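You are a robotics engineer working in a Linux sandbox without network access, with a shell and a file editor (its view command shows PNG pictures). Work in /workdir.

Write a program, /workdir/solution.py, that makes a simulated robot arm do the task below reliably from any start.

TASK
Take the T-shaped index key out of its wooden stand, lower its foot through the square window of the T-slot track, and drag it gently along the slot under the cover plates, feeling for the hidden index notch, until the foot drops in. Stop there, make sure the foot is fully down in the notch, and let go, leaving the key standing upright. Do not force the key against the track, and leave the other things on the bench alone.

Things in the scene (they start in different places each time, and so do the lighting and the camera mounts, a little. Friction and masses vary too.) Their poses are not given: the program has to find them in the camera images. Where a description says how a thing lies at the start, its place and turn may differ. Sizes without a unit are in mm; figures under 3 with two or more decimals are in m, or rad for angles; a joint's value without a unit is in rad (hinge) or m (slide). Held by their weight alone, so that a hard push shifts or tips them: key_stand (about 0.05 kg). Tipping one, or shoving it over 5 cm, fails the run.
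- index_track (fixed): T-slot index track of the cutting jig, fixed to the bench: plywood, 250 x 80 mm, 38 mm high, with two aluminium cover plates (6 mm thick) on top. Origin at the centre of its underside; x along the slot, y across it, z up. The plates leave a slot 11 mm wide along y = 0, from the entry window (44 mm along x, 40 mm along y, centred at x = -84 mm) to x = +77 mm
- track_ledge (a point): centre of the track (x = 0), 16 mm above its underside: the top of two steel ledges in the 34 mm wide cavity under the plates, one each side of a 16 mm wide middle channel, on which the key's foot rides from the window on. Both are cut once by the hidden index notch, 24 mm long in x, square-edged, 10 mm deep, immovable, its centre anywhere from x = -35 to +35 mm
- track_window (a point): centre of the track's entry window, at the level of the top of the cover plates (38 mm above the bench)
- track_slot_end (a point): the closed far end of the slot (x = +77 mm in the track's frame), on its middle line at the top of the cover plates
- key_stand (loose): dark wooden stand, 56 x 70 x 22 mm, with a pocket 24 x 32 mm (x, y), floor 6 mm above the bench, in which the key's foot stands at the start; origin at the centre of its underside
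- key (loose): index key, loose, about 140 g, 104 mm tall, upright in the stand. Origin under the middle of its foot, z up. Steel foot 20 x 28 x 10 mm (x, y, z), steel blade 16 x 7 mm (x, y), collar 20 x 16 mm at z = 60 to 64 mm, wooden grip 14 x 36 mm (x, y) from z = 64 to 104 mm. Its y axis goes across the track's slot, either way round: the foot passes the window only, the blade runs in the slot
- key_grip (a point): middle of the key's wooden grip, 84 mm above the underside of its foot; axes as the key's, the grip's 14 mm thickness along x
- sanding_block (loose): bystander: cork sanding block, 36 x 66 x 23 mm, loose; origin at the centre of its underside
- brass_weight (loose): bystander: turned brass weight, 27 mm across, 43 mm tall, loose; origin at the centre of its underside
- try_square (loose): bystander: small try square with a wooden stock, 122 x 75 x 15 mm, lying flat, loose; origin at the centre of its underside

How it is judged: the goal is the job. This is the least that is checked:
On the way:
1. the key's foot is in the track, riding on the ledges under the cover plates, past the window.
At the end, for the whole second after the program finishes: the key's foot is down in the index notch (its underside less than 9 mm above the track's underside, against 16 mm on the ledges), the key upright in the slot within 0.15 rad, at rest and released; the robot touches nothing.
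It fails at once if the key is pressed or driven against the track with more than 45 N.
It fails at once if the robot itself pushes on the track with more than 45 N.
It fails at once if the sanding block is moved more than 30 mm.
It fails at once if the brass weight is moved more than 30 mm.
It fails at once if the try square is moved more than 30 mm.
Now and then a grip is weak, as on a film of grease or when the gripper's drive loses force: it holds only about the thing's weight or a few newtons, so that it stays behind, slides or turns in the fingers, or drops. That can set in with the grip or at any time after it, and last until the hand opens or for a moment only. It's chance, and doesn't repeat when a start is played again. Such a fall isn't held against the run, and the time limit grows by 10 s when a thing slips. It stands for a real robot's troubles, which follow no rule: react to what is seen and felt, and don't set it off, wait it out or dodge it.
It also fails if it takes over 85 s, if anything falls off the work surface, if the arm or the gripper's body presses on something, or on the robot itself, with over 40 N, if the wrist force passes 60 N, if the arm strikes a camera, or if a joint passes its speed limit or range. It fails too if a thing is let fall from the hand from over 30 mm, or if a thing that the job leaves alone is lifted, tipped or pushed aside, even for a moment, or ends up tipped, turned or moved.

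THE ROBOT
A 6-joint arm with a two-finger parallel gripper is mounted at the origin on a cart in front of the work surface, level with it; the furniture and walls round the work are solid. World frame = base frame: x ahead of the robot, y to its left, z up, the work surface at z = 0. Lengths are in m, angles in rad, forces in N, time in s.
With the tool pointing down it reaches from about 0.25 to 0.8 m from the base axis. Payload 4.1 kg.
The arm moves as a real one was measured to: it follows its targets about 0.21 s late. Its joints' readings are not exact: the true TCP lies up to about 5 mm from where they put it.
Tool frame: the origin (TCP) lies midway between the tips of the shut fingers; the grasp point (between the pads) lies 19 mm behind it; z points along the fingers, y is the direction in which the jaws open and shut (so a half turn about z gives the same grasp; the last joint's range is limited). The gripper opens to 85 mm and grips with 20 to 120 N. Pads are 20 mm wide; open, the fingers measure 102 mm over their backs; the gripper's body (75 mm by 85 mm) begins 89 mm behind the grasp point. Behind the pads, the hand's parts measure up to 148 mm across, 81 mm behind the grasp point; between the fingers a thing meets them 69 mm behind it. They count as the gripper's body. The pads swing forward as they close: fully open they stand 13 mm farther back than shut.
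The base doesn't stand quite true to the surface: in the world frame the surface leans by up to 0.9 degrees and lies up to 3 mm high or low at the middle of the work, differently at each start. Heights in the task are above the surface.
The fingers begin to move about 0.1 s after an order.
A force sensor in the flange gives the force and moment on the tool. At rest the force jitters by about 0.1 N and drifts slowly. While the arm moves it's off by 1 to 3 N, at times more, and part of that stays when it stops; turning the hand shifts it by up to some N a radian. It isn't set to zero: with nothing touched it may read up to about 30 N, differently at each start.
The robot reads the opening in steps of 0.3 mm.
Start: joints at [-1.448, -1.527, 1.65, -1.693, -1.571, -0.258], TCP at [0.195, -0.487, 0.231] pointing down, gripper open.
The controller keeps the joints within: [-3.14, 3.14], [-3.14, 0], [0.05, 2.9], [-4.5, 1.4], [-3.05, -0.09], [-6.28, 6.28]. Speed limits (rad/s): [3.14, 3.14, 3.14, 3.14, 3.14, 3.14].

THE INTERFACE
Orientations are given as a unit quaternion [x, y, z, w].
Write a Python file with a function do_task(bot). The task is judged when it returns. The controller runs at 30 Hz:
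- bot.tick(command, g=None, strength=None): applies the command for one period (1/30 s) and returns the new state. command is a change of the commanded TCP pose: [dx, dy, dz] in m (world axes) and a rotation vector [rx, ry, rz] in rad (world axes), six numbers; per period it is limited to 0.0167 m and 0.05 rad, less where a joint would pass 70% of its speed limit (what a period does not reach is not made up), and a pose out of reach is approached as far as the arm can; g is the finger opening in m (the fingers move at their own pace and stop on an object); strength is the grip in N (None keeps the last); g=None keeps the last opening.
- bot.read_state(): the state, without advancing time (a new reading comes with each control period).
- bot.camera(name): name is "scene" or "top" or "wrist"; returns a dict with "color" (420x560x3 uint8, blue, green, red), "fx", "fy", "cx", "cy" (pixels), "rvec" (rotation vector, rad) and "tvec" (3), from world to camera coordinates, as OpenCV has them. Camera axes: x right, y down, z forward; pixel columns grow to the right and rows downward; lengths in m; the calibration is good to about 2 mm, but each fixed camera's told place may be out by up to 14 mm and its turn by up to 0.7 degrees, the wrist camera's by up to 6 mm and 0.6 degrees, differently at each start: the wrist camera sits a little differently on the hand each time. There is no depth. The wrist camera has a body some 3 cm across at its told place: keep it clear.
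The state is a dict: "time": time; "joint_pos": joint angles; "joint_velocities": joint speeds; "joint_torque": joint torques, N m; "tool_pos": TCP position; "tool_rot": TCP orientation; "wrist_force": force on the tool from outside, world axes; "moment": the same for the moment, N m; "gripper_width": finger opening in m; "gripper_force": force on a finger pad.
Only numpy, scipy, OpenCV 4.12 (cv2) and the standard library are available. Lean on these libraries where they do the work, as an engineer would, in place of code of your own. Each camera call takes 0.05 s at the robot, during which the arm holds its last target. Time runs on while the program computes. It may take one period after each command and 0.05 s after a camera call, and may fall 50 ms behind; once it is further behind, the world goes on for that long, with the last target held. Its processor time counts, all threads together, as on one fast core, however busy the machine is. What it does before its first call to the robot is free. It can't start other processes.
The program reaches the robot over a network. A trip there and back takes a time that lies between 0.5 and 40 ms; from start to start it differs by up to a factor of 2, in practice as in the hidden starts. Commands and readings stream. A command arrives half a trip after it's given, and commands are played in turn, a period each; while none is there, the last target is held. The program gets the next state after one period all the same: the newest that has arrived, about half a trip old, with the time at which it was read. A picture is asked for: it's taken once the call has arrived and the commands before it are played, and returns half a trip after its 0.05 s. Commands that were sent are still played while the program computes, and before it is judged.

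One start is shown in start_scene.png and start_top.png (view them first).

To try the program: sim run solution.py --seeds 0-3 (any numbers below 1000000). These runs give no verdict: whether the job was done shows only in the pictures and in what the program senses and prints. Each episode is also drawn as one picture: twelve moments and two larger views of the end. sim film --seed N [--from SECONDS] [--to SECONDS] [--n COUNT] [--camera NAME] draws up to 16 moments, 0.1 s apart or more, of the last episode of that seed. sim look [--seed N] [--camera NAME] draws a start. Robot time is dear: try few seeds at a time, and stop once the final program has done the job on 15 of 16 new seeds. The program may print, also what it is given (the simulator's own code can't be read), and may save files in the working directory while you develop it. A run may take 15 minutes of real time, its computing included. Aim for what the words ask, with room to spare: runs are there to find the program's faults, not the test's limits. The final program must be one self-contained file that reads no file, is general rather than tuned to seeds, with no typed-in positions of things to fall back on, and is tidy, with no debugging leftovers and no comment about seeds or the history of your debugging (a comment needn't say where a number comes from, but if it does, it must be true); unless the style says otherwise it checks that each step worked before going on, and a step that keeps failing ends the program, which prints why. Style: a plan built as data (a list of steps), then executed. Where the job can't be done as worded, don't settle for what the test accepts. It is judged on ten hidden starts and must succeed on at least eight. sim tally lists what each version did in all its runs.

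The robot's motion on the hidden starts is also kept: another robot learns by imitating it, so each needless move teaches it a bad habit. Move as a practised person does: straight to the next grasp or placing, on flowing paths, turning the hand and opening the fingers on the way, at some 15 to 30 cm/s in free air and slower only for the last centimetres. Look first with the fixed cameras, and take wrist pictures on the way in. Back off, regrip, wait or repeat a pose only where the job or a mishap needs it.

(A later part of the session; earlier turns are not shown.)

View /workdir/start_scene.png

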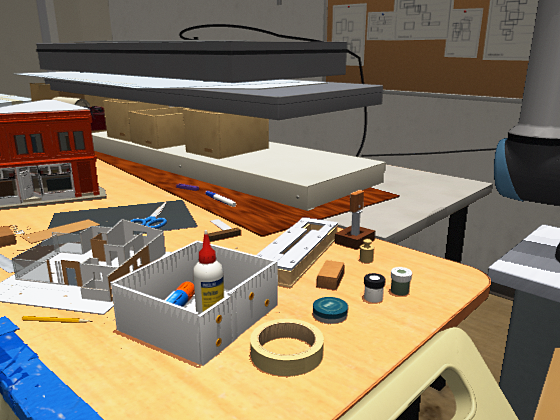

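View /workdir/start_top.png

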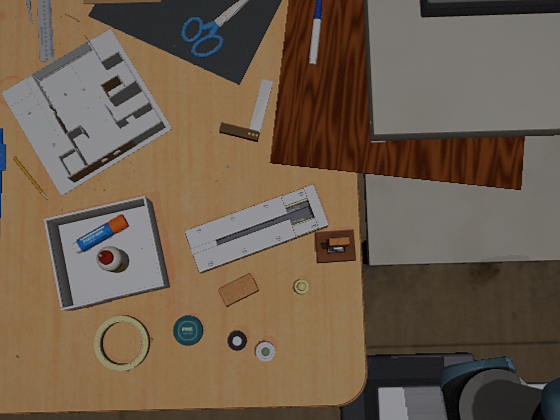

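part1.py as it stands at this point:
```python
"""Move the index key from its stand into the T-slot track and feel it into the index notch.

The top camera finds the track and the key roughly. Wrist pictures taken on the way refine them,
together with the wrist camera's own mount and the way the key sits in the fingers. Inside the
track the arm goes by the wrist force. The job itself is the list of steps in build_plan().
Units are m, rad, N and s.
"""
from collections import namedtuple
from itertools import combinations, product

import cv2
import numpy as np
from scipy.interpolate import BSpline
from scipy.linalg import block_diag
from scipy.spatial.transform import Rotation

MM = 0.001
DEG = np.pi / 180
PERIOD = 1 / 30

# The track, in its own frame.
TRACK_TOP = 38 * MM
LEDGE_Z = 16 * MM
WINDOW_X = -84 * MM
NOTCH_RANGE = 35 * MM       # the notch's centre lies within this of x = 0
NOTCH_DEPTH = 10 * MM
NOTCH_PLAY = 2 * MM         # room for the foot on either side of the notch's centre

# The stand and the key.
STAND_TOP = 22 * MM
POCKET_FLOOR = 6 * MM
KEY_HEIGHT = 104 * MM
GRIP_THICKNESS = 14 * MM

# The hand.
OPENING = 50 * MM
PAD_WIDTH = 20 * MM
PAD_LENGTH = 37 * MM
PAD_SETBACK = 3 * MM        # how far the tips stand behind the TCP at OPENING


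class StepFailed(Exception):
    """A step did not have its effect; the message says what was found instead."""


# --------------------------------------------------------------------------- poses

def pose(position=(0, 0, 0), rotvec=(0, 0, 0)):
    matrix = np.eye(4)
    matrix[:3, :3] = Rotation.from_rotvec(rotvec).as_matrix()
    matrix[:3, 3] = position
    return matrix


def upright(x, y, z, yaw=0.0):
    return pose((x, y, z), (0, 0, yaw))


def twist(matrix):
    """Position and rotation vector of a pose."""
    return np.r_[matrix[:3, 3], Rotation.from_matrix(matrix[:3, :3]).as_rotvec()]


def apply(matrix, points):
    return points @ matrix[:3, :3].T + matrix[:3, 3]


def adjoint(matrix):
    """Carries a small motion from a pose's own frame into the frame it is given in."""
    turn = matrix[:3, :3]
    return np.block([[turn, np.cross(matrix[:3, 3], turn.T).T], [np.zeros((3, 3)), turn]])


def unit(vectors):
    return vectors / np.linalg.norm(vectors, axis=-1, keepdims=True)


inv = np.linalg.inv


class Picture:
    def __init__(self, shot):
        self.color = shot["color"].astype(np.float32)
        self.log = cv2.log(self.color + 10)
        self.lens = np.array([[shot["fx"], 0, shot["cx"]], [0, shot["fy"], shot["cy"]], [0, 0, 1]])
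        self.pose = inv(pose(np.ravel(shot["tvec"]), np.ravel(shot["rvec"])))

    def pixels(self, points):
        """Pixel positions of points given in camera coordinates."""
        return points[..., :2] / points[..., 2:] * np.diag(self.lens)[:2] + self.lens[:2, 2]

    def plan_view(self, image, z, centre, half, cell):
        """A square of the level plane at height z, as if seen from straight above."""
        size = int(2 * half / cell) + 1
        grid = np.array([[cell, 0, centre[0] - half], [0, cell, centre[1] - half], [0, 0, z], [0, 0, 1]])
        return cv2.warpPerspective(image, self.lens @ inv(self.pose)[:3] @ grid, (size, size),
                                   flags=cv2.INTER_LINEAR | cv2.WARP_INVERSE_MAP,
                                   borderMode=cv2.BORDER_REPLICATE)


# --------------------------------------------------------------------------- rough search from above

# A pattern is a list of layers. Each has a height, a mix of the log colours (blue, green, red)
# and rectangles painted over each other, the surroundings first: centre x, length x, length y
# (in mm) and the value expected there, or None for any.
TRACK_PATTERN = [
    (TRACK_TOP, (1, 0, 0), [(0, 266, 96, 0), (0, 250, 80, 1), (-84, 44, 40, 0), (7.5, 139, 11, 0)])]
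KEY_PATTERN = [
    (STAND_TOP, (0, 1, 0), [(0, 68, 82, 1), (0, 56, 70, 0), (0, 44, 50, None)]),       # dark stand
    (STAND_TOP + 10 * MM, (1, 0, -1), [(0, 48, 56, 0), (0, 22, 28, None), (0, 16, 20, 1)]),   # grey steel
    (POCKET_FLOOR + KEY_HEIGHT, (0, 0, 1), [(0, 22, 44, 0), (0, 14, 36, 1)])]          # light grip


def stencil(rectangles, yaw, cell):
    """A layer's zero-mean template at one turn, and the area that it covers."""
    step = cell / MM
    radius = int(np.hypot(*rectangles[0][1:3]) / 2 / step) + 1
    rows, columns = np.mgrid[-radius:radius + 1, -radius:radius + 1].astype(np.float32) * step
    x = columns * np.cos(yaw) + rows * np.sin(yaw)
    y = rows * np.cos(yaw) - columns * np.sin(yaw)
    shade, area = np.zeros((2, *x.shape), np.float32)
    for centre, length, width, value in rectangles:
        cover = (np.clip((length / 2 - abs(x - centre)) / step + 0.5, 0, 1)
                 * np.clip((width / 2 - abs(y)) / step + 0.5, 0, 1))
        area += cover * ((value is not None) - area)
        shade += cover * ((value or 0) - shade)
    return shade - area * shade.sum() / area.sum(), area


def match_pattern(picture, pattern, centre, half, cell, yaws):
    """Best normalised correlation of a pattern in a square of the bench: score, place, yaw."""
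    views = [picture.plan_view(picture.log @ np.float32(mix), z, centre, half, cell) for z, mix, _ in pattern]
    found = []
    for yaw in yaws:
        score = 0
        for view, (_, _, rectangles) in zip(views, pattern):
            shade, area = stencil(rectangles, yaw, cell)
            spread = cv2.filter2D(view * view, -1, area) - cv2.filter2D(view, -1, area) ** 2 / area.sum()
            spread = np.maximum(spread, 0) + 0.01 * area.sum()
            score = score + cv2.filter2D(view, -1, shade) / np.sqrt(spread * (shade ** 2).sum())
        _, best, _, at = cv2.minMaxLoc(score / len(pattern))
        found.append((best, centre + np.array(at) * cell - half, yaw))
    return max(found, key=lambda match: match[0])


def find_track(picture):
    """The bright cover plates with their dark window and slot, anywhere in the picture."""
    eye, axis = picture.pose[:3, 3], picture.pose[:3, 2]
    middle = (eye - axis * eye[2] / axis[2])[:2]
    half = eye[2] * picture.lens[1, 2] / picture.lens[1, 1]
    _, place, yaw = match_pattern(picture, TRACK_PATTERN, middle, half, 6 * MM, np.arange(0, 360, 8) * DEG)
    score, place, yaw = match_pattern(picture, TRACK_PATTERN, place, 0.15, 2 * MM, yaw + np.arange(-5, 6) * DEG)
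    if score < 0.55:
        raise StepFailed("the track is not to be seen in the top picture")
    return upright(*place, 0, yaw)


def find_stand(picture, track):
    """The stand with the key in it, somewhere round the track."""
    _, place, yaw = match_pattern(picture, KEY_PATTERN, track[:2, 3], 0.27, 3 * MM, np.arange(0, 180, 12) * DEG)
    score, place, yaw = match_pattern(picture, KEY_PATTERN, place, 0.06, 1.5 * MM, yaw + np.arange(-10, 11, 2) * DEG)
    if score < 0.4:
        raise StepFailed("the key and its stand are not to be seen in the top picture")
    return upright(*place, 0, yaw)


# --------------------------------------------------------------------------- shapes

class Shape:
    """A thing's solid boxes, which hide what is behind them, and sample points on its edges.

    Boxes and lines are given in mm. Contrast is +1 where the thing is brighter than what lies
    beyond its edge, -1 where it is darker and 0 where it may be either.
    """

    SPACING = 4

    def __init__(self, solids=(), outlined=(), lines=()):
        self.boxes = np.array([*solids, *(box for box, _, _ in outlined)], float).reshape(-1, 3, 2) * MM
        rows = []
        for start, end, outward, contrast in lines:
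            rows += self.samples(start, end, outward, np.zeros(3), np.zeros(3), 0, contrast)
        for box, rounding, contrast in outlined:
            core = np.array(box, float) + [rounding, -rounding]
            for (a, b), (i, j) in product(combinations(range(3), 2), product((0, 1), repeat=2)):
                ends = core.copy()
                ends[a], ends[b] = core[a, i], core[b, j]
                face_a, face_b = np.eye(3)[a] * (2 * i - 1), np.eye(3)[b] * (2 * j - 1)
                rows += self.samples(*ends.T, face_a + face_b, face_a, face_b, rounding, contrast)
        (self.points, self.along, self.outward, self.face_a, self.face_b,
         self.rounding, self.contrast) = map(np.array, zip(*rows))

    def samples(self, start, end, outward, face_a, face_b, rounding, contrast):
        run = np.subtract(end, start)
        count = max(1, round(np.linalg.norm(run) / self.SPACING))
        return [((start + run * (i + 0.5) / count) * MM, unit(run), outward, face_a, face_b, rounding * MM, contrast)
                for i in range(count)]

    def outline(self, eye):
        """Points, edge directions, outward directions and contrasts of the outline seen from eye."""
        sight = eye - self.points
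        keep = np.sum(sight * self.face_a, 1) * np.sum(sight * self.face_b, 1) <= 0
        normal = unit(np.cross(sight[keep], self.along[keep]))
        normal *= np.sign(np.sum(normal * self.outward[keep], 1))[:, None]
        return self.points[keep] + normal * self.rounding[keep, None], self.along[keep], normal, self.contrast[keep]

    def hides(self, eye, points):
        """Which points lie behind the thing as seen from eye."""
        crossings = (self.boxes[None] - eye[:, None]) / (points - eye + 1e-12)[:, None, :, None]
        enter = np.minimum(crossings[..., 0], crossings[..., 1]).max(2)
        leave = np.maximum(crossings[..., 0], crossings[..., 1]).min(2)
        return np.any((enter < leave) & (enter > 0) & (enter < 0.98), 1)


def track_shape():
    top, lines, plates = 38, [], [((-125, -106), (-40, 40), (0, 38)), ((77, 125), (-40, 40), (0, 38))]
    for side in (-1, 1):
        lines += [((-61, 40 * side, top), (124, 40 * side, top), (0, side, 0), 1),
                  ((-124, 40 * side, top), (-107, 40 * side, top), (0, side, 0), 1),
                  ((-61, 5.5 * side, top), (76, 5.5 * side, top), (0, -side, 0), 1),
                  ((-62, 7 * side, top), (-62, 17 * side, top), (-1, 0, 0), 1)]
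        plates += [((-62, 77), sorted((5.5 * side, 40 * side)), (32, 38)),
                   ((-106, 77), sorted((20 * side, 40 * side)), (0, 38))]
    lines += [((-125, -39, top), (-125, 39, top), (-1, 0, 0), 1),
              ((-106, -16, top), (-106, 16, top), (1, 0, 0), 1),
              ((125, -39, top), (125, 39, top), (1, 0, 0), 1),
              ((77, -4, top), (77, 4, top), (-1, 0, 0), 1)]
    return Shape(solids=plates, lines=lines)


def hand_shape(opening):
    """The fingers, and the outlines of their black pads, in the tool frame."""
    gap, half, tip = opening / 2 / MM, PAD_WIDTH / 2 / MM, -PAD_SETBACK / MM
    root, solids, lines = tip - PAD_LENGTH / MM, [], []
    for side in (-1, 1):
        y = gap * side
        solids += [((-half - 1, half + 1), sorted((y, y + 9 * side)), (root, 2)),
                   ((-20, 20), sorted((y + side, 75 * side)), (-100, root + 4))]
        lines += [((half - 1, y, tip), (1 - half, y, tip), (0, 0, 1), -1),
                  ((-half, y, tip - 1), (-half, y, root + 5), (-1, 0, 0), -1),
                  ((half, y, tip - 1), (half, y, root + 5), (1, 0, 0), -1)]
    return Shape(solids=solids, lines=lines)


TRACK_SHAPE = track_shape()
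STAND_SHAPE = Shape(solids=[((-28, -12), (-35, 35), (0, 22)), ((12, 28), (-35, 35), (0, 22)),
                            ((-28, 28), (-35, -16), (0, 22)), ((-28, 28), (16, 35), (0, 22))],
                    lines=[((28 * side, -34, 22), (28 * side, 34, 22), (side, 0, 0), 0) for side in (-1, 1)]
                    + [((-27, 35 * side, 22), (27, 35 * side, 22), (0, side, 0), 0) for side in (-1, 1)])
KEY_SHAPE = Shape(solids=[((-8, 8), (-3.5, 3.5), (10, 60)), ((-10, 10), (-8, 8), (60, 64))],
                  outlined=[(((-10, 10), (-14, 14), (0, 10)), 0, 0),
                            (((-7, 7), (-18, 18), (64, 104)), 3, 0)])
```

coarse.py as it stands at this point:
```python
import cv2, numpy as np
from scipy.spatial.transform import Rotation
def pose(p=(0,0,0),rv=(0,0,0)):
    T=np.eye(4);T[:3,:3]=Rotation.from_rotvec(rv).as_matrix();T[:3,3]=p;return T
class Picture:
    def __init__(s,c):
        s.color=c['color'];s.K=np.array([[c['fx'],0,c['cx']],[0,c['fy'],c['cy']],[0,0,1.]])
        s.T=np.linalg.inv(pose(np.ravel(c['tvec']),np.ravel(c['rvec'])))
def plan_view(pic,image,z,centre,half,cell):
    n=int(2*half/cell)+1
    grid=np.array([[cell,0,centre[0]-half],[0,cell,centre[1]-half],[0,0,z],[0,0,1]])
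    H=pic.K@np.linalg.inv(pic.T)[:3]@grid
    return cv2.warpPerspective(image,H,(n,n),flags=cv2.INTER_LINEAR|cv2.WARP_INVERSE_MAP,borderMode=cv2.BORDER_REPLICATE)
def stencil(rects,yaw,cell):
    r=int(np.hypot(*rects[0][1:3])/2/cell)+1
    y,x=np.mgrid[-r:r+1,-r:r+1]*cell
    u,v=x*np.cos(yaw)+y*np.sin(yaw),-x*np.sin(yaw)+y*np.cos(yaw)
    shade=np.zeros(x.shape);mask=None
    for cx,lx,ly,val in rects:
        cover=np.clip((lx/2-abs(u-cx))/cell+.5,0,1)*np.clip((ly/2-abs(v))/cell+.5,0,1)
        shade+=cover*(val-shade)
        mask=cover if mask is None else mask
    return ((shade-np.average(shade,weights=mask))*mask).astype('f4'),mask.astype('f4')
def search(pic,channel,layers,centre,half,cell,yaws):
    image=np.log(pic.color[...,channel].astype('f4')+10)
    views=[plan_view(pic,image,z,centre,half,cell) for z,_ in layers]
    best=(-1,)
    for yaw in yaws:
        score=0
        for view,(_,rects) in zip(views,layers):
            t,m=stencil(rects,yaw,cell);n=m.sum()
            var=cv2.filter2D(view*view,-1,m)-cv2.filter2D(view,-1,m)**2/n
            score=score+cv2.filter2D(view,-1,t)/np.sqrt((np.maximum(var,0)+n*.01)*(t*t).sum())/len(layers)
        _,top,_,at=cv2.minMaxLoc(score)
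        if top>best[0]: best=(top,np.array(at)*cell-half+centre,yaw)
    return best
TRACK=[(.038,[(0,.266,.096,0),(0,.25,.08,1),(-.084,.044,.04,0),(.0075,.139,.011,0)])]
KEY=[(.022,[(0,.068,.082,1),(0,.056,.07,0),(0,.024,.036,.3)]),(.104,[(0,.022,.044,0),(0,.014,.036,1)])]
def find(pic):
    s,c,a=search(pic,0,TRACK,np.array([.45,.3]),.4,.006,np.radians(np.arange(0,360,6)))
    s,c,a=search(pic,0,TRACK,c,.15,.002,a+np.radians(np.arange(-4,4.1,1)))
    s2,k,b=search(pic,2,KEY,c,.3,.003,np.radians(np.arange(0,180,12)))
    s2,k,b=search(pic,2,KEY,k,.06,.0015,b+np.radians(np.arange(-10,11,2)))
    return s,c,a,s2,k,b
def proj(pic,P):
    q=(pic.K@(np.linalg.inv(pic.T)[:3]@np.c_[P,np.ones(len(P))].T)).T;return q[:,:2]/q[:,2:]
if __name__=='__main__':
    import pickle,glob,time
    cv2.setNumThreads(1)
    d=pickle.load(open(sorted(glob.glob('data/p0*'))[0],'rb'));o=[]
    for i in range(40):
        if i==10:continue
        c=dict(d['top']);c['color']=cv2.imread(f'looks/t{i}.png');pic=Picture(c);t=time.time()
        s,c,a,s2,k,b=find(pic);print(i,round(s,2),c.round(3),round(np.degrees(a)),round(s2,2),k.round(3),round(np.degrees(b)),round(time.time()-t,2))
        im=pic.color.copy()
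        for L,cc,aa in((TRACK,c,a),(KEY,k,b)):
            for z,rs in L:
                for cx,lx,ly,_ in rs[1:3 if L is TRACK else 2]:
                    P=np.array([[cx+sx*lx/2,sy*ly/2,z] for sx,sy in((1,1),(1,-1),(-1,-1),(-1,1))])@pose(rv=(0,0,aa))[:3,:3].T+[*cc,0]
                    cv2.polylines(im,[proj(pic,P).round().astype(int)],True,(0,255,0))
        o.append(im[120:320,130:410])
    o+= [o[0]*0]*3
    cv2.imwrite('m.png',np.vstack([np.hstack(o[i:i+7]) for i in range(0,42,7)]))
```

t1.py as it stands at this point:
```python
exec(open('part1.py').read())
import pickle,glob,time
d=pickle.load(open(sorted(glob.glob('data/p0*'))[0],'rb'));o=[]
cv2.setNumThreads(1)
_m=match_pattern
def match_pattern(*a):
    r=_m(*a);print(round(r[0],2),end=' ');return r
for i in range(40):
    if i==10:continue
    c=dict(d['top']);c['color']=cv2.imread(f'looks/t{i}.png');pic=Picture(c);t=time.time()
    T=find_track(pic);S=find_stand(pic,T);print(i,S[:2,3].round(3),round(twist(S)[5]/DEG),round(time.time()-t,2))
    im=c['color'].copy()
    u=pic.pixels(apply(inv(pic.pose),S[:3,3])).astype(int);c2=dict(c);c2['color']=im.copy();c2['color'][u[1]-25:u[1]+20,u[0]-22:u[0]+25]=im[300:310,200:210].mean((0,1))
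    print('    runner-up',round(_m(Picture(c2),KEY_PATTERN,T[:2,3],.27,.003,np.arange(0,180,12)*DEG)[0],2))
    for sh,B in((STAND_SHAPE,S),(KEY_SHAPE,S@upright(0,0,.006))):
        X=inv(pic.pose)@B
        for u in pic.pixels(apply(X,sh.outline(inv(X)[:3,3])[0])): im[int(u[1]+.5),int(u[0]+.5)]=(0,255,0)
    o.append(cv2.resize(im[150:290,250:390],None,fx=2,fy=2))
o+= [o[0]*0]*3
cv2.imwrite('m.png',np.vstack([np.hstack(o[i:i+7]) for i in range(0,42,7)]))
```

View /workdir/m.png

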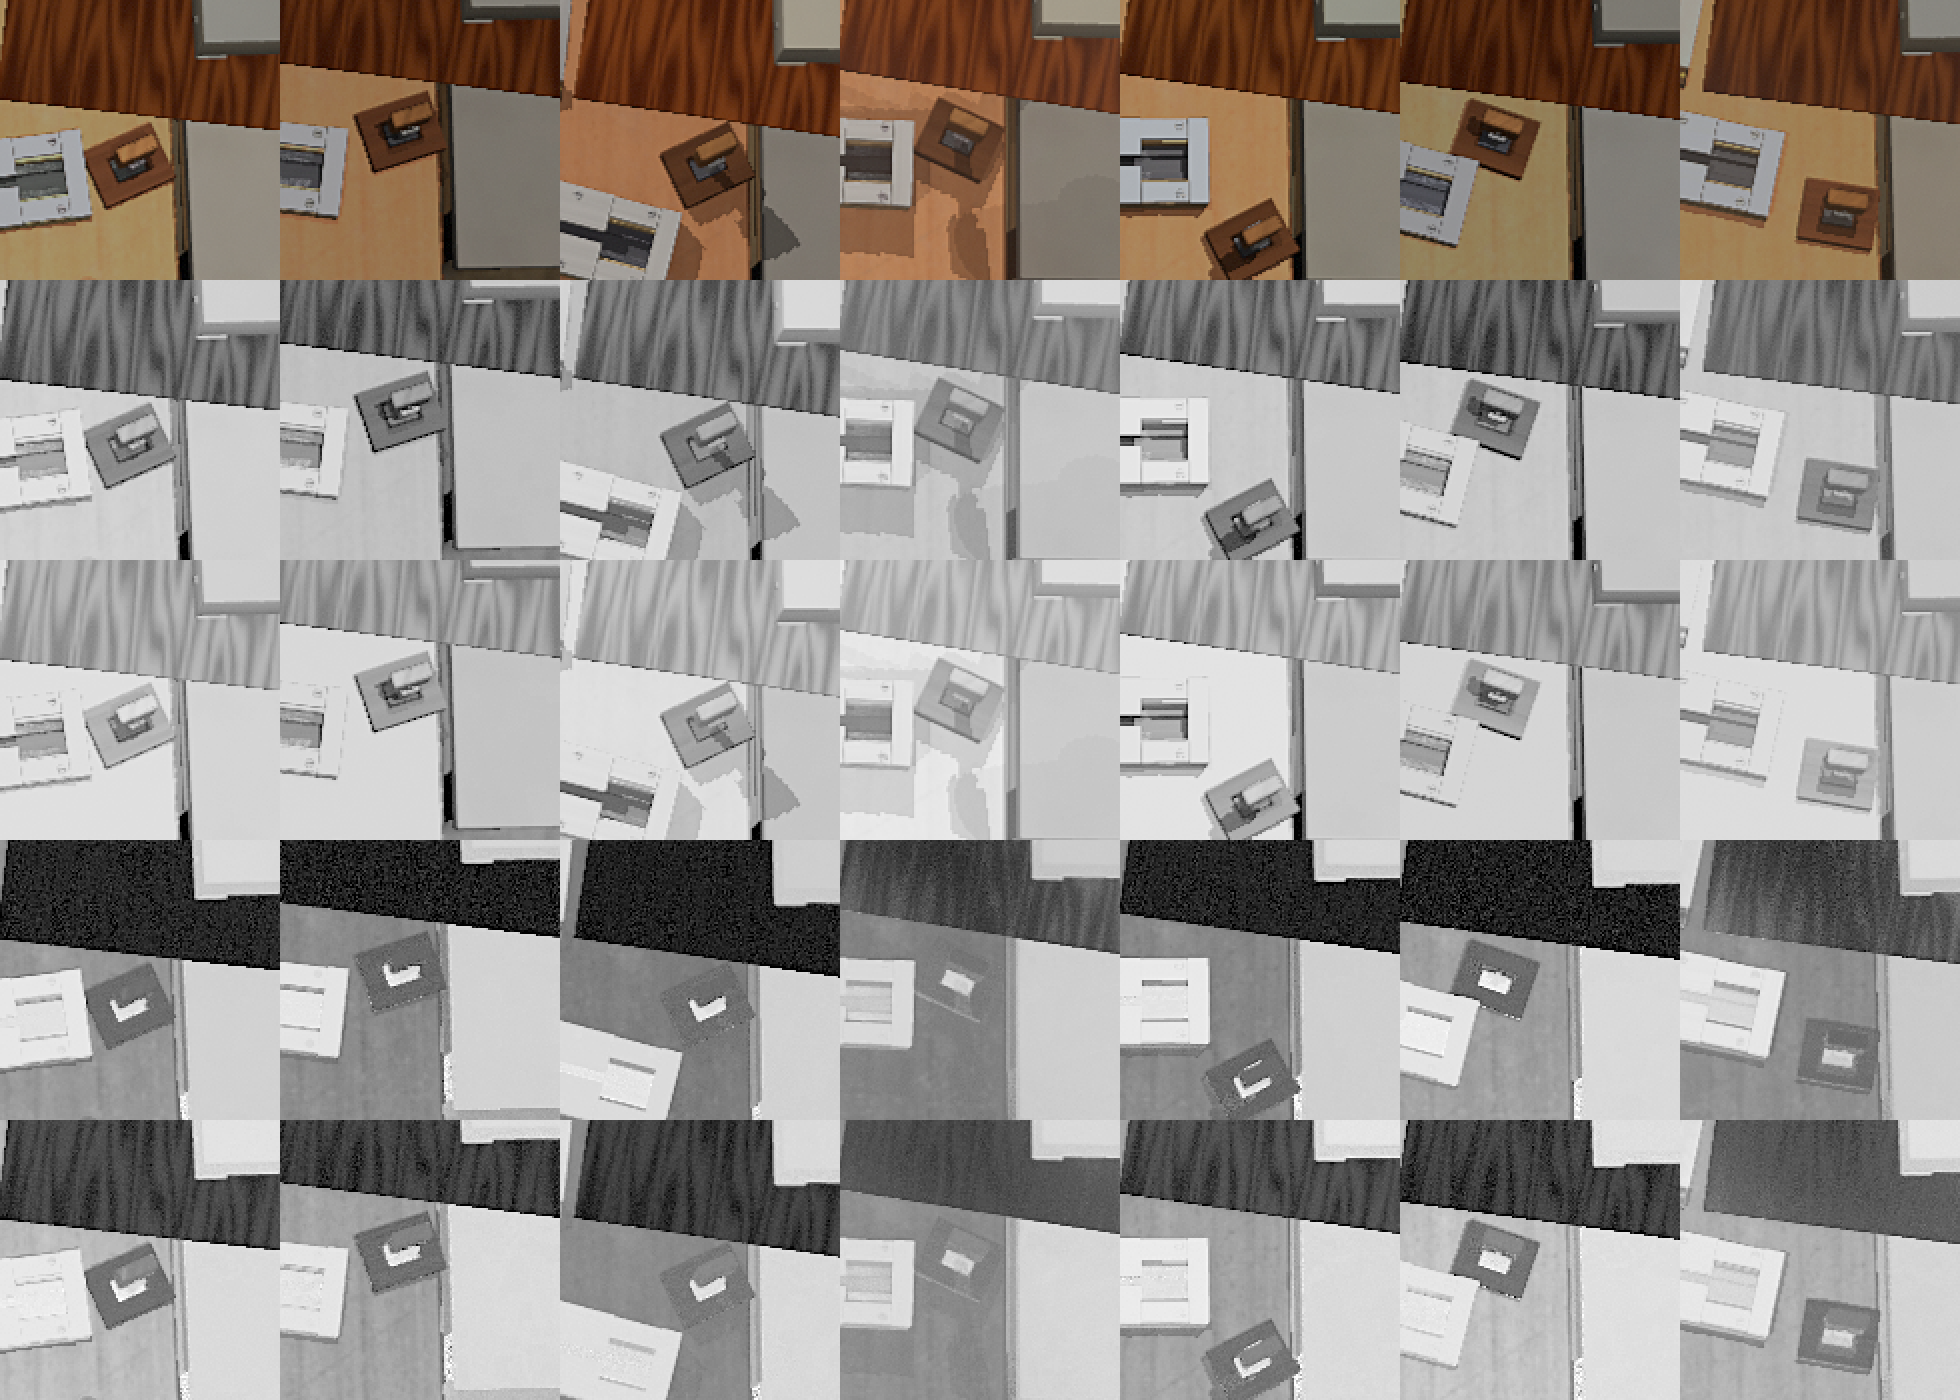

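```bash
cd /workdir; python3 - <<'E'
s=open('part1.py').read()
a=s.index('KEY_PATTERN = [');b=s.index('def stencil')
s=s[:a]+'''KEY_PATTERN = [
    (STAND_TOP, (0, 2, -1), [(0, 68, 82, 1), (0, 56, 70, 0), (0, 44, 50, None)]),    # dark red stand
    (STAND_TOP, (0, 1, -1), [(0, 50, 62, 0), (0, 22, 28, 1)]),                       # grey steel
    (POCKET_FLOOR + KEY_HEIGHT, (0, 0, 1), [(0, 22, 44, 0), (0, 14, 36, 1)])]        # light grip


'''+s[b:]
s=s.replace("        score = 0\n","        score = 1\n").replace("0.01 * area.sum()","0.005 * area.sum()")
s=s.replace("score = score + cv2.filter2D(view, -1, shade) / np.sqrt(spread * (shade ** 2).sum())","score = score * np.maximum(cv2.filter2D(view, -1, shade), 0) / np.sqrt(spread * (shade ** 2).sum())")
s=s.replace("cv2.minMaxLoc(score / len(pattern))","cv2.minMaxLoc(score)").replace("found.append((best, ","found.append((best ** (1 / len(pattern)), ").replace("score < 0.4:","score < 0.3:")
open('part1.py','w').write(s)
E
python3 t1.py | paste - -
```

```text
0.82 0.89 0.62 0.64 0 [0.385 0.237] 28 0.61	    runner-up 0.44
0.84 0.87 0.65 0.68 1 [0.48  0.243] 170 0.6	    runner-up 0.33
0.69 0.82 0.66 0.64 2 [0.455 0.264] 168 0.77	    runner-up 0.41
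0.73 0.82 0.59 0.64 3 [0.421 0.23 ] 16 0.59	    runner-up 0.34
0.83 0.86 0.56 0.55 4 [0.451 0.241] 20 0.64	    runner-up 0.36
0.84 0.8 0.54 0.55 5 [0.371 0.256] 162 0.7	    runner-up 0.33
0.67 0.87 0.59 0.57 6 [0.389 0.28 ] 22 0.69	    runner-up 0.34
0.74 0.88 0.55 0.59 7 [0.479 0.248] 18 0.68	    runner-up 0.42
0.73 0.84 0.54 0.54 8 [0.44  0.244] 166 0.68	    runner-up 0.34
0.69 0.85 0.56 0.55 9 [0.458 0.216] 168 0.69	    runner-up 0.33
0.82 0.92 0.42 0.41 11 [0.451 0.226] 28 0.76	    runner-up 0.35
0.73 0.74 0.58 0.56 12 [0.346 0.266] 10 0.76	    runner-up 0.32
0.89 0.94 0.66 0.67 13 [0.403 0.218] 168 0.74	    runner-up 0.35
0.79 0.85 0.53 0.52 14 [0.376 0.222] 24 0.81	    runner-up 0.32
0.8 0.88 0.56 0.55 15 [0.394 0.23 ] -4 0.74	    runner-up 0.33
0.79 0.81 0.62 0.6 16 [0.345 0.276] 10 0.53	    runner-up 0.34
0.91 0.93 0.61 0.61 17 [0.459 0.234] -4 0.56	    runner-up 0.34
0.7 0.86 0.61 0.59 18 [0.364 0.241] -2 0.57	    runner-up 0.32
0.85 0.83 0.64 0.64 19 [0.354 0.263] 18 0.69	    runner-up 0.34
0.69 0.81 0.65 0.65 20 [0.458 0.254] -2 0.62	    runner-up 0.4
0.69 0.8 0.56 0.54 21 [0.436 0.24 ] -2 0.61	    runner-up 0.35
0.83 0.83 0.6 0.61 22 [0.428 0.233] 6 0.63	    runner-up 0.32
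0.84 0.88 0.67 0.67 23 [0.391 0.264] 8 0.76	    runner-up 0.36
0.78 0.84 0.65 0.66 24 [0.376 0.254] 174 0.64	    runner-up 0.36
0.9 0.9 0.56 0.55 25 [0.473 0.247] 154 0.57	    runner-up 0.35
0.82 0.83 0.62 0.61 26 [0.394 0.235] 24 0.74	    runner-up 0.3
0.78 0.8 0.61 0.61 27 [0.363 0.267] 6 0.81	    runner-up 0.33
0.85 0.87 0.53 0.54 28 [0.371 0.255] 2 0.68	    runner-up 0.34
0.89 0.88 0.69 0.67 29 [0.372 0.253] 154 0.67	    runner-up 0.33
0.7 0.79 0.58 0.6 30 [0.404 0.245] 160 0.6	    runner-up 0.37
0.76 0.82 0.47 0.46 31 [0.379 0.24 ] 32 0.76	    runner-up 0.34
0.72 0.79 0.62 0.61 32 [0.475 0.27 ] 160 0.71	    runner-up 0.32
0.76 0.83 0.62 0.59 33 [0.328 0.255] 2 0.73	    runner-up 0.35
0.76 0.9 0.71 0.69 34 [0.418 0.24 ] 158 0.8	    runner-up 0.33
0.81 0.91 0.6 0.61 35 [0.375 0.262] -2 0.73	    runner-up 0.34
0.74 0.87 0.53 0.52 36 [0.408 0.214] 168 0.68	    runner-up 0.36
0.77 0.84 0.57 0.58 37 [0.401 0.224] 166 0.78	    runner-up 0.36
0.8 0.89 0.52 0.5 38 [0.356 0.244] 168 0.79	    runner-up 0.35
0.7 0.84 0.77 0.77 39 [0.407 0.237] 156 0.73	    runner-up 0.33
```

```bash
cd /workdir; python3 - <<'E'
s=open('part1.py').read()
s=s.replace('''def match_pattern(picture, pattern, centre, half, cell, yaws):''','''def match_pattern(picture, pattern, centre, half, cell, yaws, likely=None):''')
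s=s.replace('''    found = []
    for yaw in yaws:
        score = 1
''','''    weight = 1 if likely is None else picture.plan_view(likely, pattern[0][0], centre, half, cell)
    found = []
    for yaw in yaws:
        score = weight
''')
s=s.replace('''    _, place, yaw = match_pattern(picture, KEY_PATTERN, track[:2, 3], 0.27, 3 * MM, np.arange(0, 180, 12) * DEG)
''','''    brown = cv2.blur(np.float32(picture.log[..., 2] - picture.log[..., 1] > 0.15), (25, 25))
    _, place, yaw = match_pattern(picture, KEY_PATTERN, track[:2, 3], 0.27, 3 * MM, np.arange(0, 180, 12) * DEG,
                                  np.minimum(brown / 0.75, 1) ** 4)
''')
open('part1.py','w').write(s)
t=open('t1.py').read()
t=t.replace("np.arange(0,180,12)*DEG)[0]","np.arange(0,180,12)*DEG,np.minimum(cv2.blur(np.float32(Picture(c2).log[..., 2] - Picture(c2).log[..., 1] > 0.15), (25, 25))/.75,1)**4)[0]")
open('t1.py','w').write(t)
E
python3 t1.py | paste - - | awk '{printf "%s:%s/%s  ",$5,$3,$NF}'
cat > part2.py <<'E'


# --------------------------------------------------------------------------- wrist camera

Outline = namedtuple("Outline", "pixels normals contrast points gradient")


def spread(*sigmas):
    """Covariance of a pose from its three position errors in mm and three angle errors in degrees."""
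    return np.diag((np.array(sigmas) * np.repeat([MM, DEG], 3)) ** 2)


def sample(image, pixels):
    return cv2.remap(image, np.float32(pixels), None, cv2.INTER_LINEAR, borderMode=cv2.BORDER_REPLICATE)


def edge_strength(change, contrast):
    """How much a change of log colour, going outward, looks like a thing's edge: 0 to 1.

    A change of hue counts for more than one of brightness, which a shadow makes as well.
    """
    blue, green, red = np.moveaxis(change, -1, 0)
    size = np.sqrt(0.5 * green ** 2 + 4 * (red - green) ** 2 + 2 * (blue - green) ** 2)
    size = size * (blue * contrast <= 0)
    return size ** 2 / (size ** 2 + 0.25 ** 2)


class Scene:
    """Kalman filter over the poses of the track, the stand, the key and the wrist camera's mount.

    It is fed by the edges in wrist pictures. The mount, and the key while it is held, are poses
    in the tool frame; the others are in the world. The finger pads tie the camera to the hand.
    """

    SLOTS = {name: slice(6 * i, 6 * i + 6) for i, name in enumerate(("mount", "track", "stand", "key"))}

    def __init__(self, told_mount, track, stand):
        self.told_mount = told_mount
        self.poses = {"mount": told_mount, "hand": np.eye(4), "track": track, "stand": stand,
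                      "key": stand @ upright(0, 0, POCKET_FLOOR)}
        self.shapes = {"track": TRACK_SHAPE, "stand": STAND_SHAPE, "key": KEY_SHAPE, "hand": hand_shape(OPENING)}
        self.held = False
        self.tool = None        # where the tool was for the last picture
        self.seen = {}          # the share of each thing's outline found in it
        self.covariance = block_diag(spread(3, 3, 3, 0.35, 0.35, 0.35), spread(3, 3, 0.2, 0.02, 0.02, 1),
                                     spread(0, 0, 0.2, 0.02, 0.02, 0), spread(1, 1, 0.2, 0.1, 0.1, 2))
        self.loosen(("stand", "key"), stand, spread(4, 4, 0, 0, 0, 5))
        self.loosen(("track", "stand", "key"), track, spread(12, 12, 4, 0.5, 0.5, 1))

    def loosen(self, names, frame, covariance):
        """Allow for an unknown motion, given in frame, that the named things make together."""
        carry = np.zeros((len(self.covariance), 6))
        for name in names:
            carry[self.SLOTS[name]] = adjoint(inv(self.poses[name]) @ frame)
        self.covariance += carry @ covariance @ carry.T

    def place_key(self, key, held, covariance):
        """Start the key's estimate afresh, in the hand or in the world."""
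        slot = self.SLOTS["key"]
        self.poses["key"], self.held = key, held
        self.covariance[slot], self.covariance[:, slot] = 0, 0
        self.covariance[slot, slot] = covariance

    def on_hand(self, name):
        return name == "hand" or (name == "key" and self.held)

    def in_camera(self, name):
        camera = self.poses["mount"] if self.on_hand(name) else self.tool @ self.poses["mount"]
        return inv(camera) @ self.poses[name]

    def outline(self, picture, name):
        """The visible part of a thing's outline, where the estimate puts it in the picture."""
        frame = self.in_camera(name)
        points, along, outward, contrast = self.shapes[name].outline(inv(frame)[:3, 3])
        points = apply(frame, points)
        pixels = picture.pixels(points)
        visible = np.all((pixels > 8) & (pixels < np.array(picture.color.shape[1::-1]) - 8), 1)
        if name != "hand":
            for other, shape in self.shapes.items():
                back = inv(self.in_camera(other))
                visible &= ~shape.hides(back[:3, 3], apply(back, points))
        points, pixels = points[visible], pixels[visible]
        along, outward = along[visible] @ frame[:3, :3].T, outward[visible] @ frame[:3, :3].T
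        normals = unit(picture.pixels(points + MM * along) - pixels)[:, ::-1] * [1, -1]
        normals *= np.sign(np.sum(normals * (picture.pixels(points + MM * outward) - pixels), 1))[:, None]
        gradient = normals * np.diag(picture.lens)[:2] / points[:, 2:]
        gradient = np.c_[gradient, -np.sum(gradient * points[:, :2], 1) / points[:, 2]]
        return Outline(pixels, normals, contrast[visible], points, gradient)

    def search(self, picture, names, candidates):
        """Of some rigid motions (in the things' parent frame), the one that best puts them on edges."""
        parts = [self.outline(picture, name) for name in names]
        _, normals, contrast, points, _ = (np.concatenate(column)[::2] for column in zip(*parts))
        if not len(points):
            return np.eye(4)
        camera = self.poses[names[0]] @ inv(self.in_camera(names[0]))
        moves = np.float32(inv(camera) @ candidates @ camera)
        pixels = picture.pixels(np.float32(points) @ moves[:, :3, :3].transpose(0, 2, 1) + moves[:, None, :3, 3])
        change = sample(picture.log, pixels + 2 * normals) - sample(picture.log, pixels - 2 * normals)
        return candidates[np.argmax(edge_strength(change, np.float32(contrast)).sum(1))]

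    def shift(self, names, motion):
        for name in names:
            self.poses[name] = motion @ self.poses[name]

    def find_edges(self, picture, outline, reach):
        """Distance in pixels from each outline point to the nearest good edge, and its strength."""
        steps = np.arange(-reach - 1, reach + 1.1, 0.5)
        lines = outline.pixels[:, None] + steps[:, None] * outline.normals[:, None]
        aside = 2 * outline.normals[:, None, ::-1] * [1, -1]
        profile = sum(sample(picture.color, lines + side * aside) for side in (-1, 0, 1)) / 3
        log = np.log(profile + 10)
        strength = edge_strength(log[:, 4:] - log[:, :-4], outline.contrast[:, None])
        slope = np.linalg.norm((profile[:, 3:-1] - profile[:, 1:-3]) / (profile.max(1, keepdims=True) + 10), axis=2)
        steps, rows = steps[2:-2], np.arange(len(lines))
        best = np.argmax((strength * slope * np.exp(-(steps / reach) ** 2))[:, 1:-1], 1) + 1
        before, at, after = (slope[rows, best + k] for k in (-1, 0, 1))
        offset = np.clip((before - after) / np.minimum(2 * (before - 2 * at + after), -1e-6), -1, 1)
        return steps[best] + 0.5 * offset, strength[rows, best]

    def fit(self, picture, names, reaches=(6, 4, 3, 2)):
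        """Iterated Kalman update that draws the named things' outlines onto the picture's edges."""
        prior = dict(self.poses)
        prior_information = inv(self.covariance)
        for reach in reaches:
            drift = np.concatenate([twist(inv(prior[name]) @ self.poses[name]) for name in self.SLOTS])
            information, pull = prior_information.copy(), -prior_information @ drift
            for name in names:
                outline = self.outline(picture, name)
                if not len(outline.points):
                    self.seen[name] = 0.0
                    continue
                miss, strength = self.find_edges(picture, outline, reach)
                motion = np.c_[outline.gradient, np.cross(outline.points, outline.gradient)]
                jacobian = np.zeros((len(miss), len(drift)))
                jacobian[:, self.SLOTS["mount"]] = -motion
                if name in self.SLOTS:
                    jacobian[:, self.SLOTS[name]] = motion @ adjoint(self.in_camera(name))
                weight = strength / (1 + (miss / (0.4 * reach)) ** 2) ** 2
                information += jacobian.T @ (jacobian * weight[:, None])
                pull += jacobian.T @ (weight * miss)
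                self.seen[name] = np.mean((abs(miss) < 1) & (strength > 0.15))
            step = np.linalg.solve(information, pull)
            for name, slot in self.SLOTS.items():
                self.poses[name] = self.poses[name] @ pose(step[slot][:3], step[slot][3:])
        self.covariance = inv(information)

    def new_view(self, picture):
        """Take the tool's pose from a picture. The arm's reading errs a little more as it travels."""
        tool = picture.pose @ inv(self.told_mount)
        travel = 0 if self.tool is None else np.linalg.norm(tool[:3, 3] - self.tool[:3, 3])
        error = 0.2 + 0.005 * travel / MM
        self.tool = tool
        self.loosen([name for name in ("track", "stand", "key") if not self.on_hand(name)], tool,
                    spread(error, error, error, 0.05, 0.05, 0.05))


def motions(frame, x=(0,), y=(0,), z=(0,), roll=(0,), yaw=(0,)):
    """All combinations of some shifts (mm) and turns (degrees) made in a frame."""
    grid = np.array(list(product(x, y, z, roll, (0,), yaw)), float)
    local = np.tile(np.eye(4), (len(grid), 1, 1))
    local[:, :3, :3] = Rotation.from_rotvec(grid[:, 3:] * DEG).as_matrix()
    local[:, :3, 3] = grid[:, :3] * MM
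    return frame @ local @ inv(frame)


def span(limit, step):
    return np.arange(-limit, limit + step / 2, step)
E
cat > t2.py <<'E'
exec(open('part1.py').read()+open('part2.py').read())
import pickle,glob,time
cv2.setNumThreads(1);np.set_printoptions(precision=2,suppress=True,linewidth=170)
U=np.repeat([MM,DEG],3)
def draw(sc,pic,names,box=(140,20,420,340),z=2):
    im=cv2.resize(pic.color.astype('u1'),None,fx=z,fy=z,interpolation=cv2.INTER_CUBIC)
    for n in names:
        for u in sc.outline(pic,n).pixels: cv2.circle(im,tuple(((u+.5)*z-.5).round().astype(int)),1,(0,255,0) if n!='key' else (255,255,0),-1)
    return im[box[1]*z:box[3]*z,box[0]*z:box[2]*z]
if __name__=='__main__':
  o=[]
  for f in ('430','482'):
    D=pickle.load(open(f'data/p1_{f}.pkl','rb'));top=Picture(D['top']);T=find_track(top);S=find_stand(top,T)
    c,s=D['w'][4];M=inv(pose(s['tool_pos'],Rotation.from_quat(s['tool_rot']).as_rotvec()))@Picture(c).pose
    sc=Scene(M,T,S);row=[]
    for i in (1,2,3,4,5,6,7,8,9):
        t=time.time();pic=Picture(D['w'][i][0]);sc.new_view(pic);W=('track','stand','key')
        if i==1:
            sc.fit(pic,['hand'],(16,10,6,3,2))
            sc.shift(W,sc.search(pic,W,motions(sc.poses['stand'],span(30,2),span(30,2))))
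            sc.shift(W[1:],sc.search(pic,W[1:],motions(sc.poses['stand'],span(4,1),span(4,1),yaw=span(8,2))))
        names=W+(('hand',) if i<8 else ())
        sc.fit(pic,names)
        print(i,round(time.time()-t,3),{k:round(v,2) for k,v in sc.seen.items()});print('   ',twist(inv(M)@sc.poses['mount'])/U,twist(sc.poses['track'])/U,twist(inv(sc.poses['stand'])@sc.poses['key'])/U)
        if i in(1,5,6,9): row.append(draw(sc,pic,names))
    print(np.sqrt(np.diag(sc.covariance)).reshape(4,6)/U)
    o.append(np.hstack(row))
  cv2.imwrite('m.png',np.vstack(o))
E
OPENBLAS_NUM_THREADS=1 python3 t2.py
```

View /workdir/m.png

```text
0:0.62/0.29  1:0.65/0.32  2:0.66/0.31  3:0.59/0.31  4:0.56/0.29  5:0.54/0.31  6:0.59/0.32  7:0.55/0.29  8:0.54/0.3  9:0.56/0.29  11:0.42/0.34  12:0.58/0.3  13:0.66/0.28  14:0.53/0.28  15:0.56/0.23  16:0.62/0.3  17:0.61/0.33  18:0.61/0.32  19:0.64/0.29  20:0.65/0.33  21:0.56/0.29  22:0.6/0.3  23:0.67/0.29  24:0.65/0.29  25:0.56/0.35  26:0.62/0.28  27:0.61/0.3  28:0.53/0.31  29:0.69/0.31  30:0.58/0.37  31:0.47/0.33  32:0.62/0.3  33:0.62/0.34  34:0.71/0.29  35:0.6/0.34  36:0.53/0.35  37:0.57/0.31  38:0.52/0.29  39:0.77/0.31  1 0.057 {'hand': np.float64(0.6), 'track': np.float64(0.89), 'stand': np.float64(0.74), 'key': np.float64(0.62)}
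    [-1.9  -0.88  2.23  0.08 -0.09 -0.05] [453.   393.18   0.1    0.15   0.24 104.4 ] [ 0.74 -0.76  6.01  0.    0.01 -0.36]
2 0.028 {'hand': np.float64(0.57), 'track': np.float64(0.99), 'stand': np.float64(0.61), 'key': np.float64(0.87)}
    [-1.88 -0.46  2.18  0.24 -0.08  0.03] [455.77 394.04  -1.92   0.35   0.4  104.09] [ 0.48 -0.98  5.96  0.01 -0.01  0.01]
3 0.028 {'hand': np.float64(0.57), 'track': np.float64(1.0), 'stand': np.float64(0.76), 'key': np.float64(0.74)}
    [-1.79 -0.41  2.2   0.27 -0.09  0.07] [456.45 393.9   -3.05   0.32   0.57 104.09] [ 0.33 -1.03  5.94  0.01 -0.02  0.01]
4 0.029 {'hand': np.float64(0.55), 'track': np.float64(1.0), 'stand': np.float64(0.75), 'key': np.float64(0.67)}
    [-1.75 -0.39  2.24  0.28 -0.11  0.05] [456.56 393.82  -3.51   0.3    0.65 104.1 ] [ 0.21 -1.07  5.95  0.01 -0.02 -0.23]
5 0.028 {'hand': np.float64(0.6), 'track': np.float64(1.0), 'stand': np.float64(0.98), 'key': np.float64(0.76)}
    [-1.93 -0.46  2.28  0.26 -0.06  0.01] [456.97 393.9   -3.78   0.29   0.67 104.15] [ 0.13 -0.99  5.94 -0.   -0.01 -0.32]
6 0.03 {'hand': np.float64(0.57), 'track': np.float64(1.0), 'stand': np.float64(0.83), 'key': np.float64(0.79)}
    [-2.3   0.28  2.16  0.51  0.03 -0.14] [455.44 395.04  -2.81   0.59   0.44 104.38] [ 0.1  -0.89  6.   -0.01 -0.02 -0.33]
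7 0.027 {'hand': np.float64(0.57), 'track': np.float64(0.99), 'stand': np.float64(0.91), 'key': 0.0}
    [-2.88  0.65  2.12  0.63  0.19 -0.27] [455.17 396.33  -2.68   0.65   0.16 104.63] [ 0.1  -0.82  6.04 -0.02 -0.01 -0.33]
8 0.023 {'hand': np.float64(0.57), 'track': np.float64(0.98), 'stand': np.float64(0.27), 'key': 0.0}
    [-2.95  0.64  2.12  0.62  0.21 -0.27] [455.14 396.4   -2.64   0.65   0.11 104.65] [ 0.1  -0.8   6.04 -0.02 -0.01 -0.33]
9 0.021 {'hand': np.float64(0.57), 'track': np.float64(0.88), 'stand': np.float64(0.19), 'key': 0.0}
    [-3.06  0.49  2.14  0.58  0.24 -0.29] [454.5  395.82  -2.56   0.6    0.12 104.69] [ 0.1  -0.81  6.03 -0.02 -0.01 -0.32]
[[0.47 0.42 0.44 0.12 0.12 0.19]
 [0.24 0.47 0.72 0.19 0.19 0.21]
 [0.32 0.44 0.79 0.19 0.18 0.29]
 [0.34 0.48 0.81 0.2  0.17 0.49]]
1 0.042 {'hand': np.float64(0.57), 'track': np.float64(1.0), 'stand': np.float64(0.9), 'key': np.float64(0.64)}
    [ 3.11 -0.31  1.51  0.09  0.09 -0.1 ] [451.22 385.     2.37   0.26   0.41 103.23] [-2.11  0.18  6.03  0.   -0.02  0.62]
2 0.025 {'hand': np.float64(0.6), 'track': np.float64(0.93), 'stand': np.float64(0.98), 'key': np.float64(0.78)}
    [ 3.57  0.33  1.37  0.3  -0.03 -0.07] [451.71 385.79  -0.34   0.15   0.63 103.21] [-1.63  0.25  6.02  0.01 -0.03  0.65]
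3 0.028 {'hand': np.float64(0.6), 'track': np.float64(0.97), 'stand': np.float64(0.41), 'key': np.float64(0.88)}
    [ 3.73  0.49  1.36  0.35 -0.08 -0.07] [451.71 385.81  -2.13   0.12   0.8  103.2 ] [-1.45  0.32  6.   -0.   -0.04  0.59]
4 0.024 {'hand': np.float64(0.6), 'track': np.float64(0.99), 'stand': np.float64(0.61), 'key': np.float64(0.73)}
    [ 3.81  0.58  1.35  0.38 -0.1  -0.07] [451.68 385.72  -2.98   0.1    0.85 103.19] [-1.33  0.34  5.99 -0.01 -0.04  0.56]
5 0.03 {'hand': np.float64(0.62), 'track': np.float64(1.0), 'stand': np.float64(0.62), 'key': np.float64(0.84)}
    [ 3.79  0.45  1.36  0.33 -0.1  -0.08] [451.63 385.28  -3.76   0.11   0.91 103.2 ] [-1.23  0.34  5.98 -0.01 -0.05  0.63]
6 0.027 {'hand': np.float64(0.6), 'track': np.float64(0.97), 'stand': np.float64(0.77), 'key': np.float64(0.5)}
    [ 3.65  0.67  1.29  0.41 -0.06 -0.11] [451.33 385.77  -4.03   0.18   0.8  103.3 ] [-1.1   0.32  5.98 -0.01 -0.05  0.72]
7 0.029 {'hand': np.float64(0.57), 'track': np.float64(0.98), 'stand': np.float64(0.94), 'key': np.float64(0.8)}
    [ 3.25  0.72  1.19  0.42  0.06 -0.14] [451.31 386.42  -4.77   0.11   0.73 103.34] [-0.92  0.34  6.02 -0.02 -0.05  0.48]
8 0.026 {'hand': np.float64(0.57), 'track': np.float64(0.97), 'stand': np.float64(0.96), 'key': np.float64(0.8)}
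    [ 3.18  0.63  1.2   0.39  0.08 -0.14] [451.2  386.4   -4.94   0.13   0.74 103.36] [-0.8   0.34  6.03 -0.02 -0.05  0.37]
9 0.022 {'hand': np.float64(0.57), 'track': np.float64(0.88), 'stand': np.float64(0.97), 'key': np.float64(0.67)}
    [ 3.16  0.55  1.2   0.36  0.09 -0.15] [450.81 386.3   -4.7    0.19   0.75 103.38] [-0.7   0.3   6.03 -0.02 -0.05  0.3 ]
[[0.52 0.4  0.43 0.12 0.14 0.18]
 [0.25 0.37 0.63 0.19 0.17 0.2 ]
 [0.41 0.3  0.68 0.18 0.18 0.27]
 [0.41 0.37 0.7  0.19 0.16 0.39]]
```

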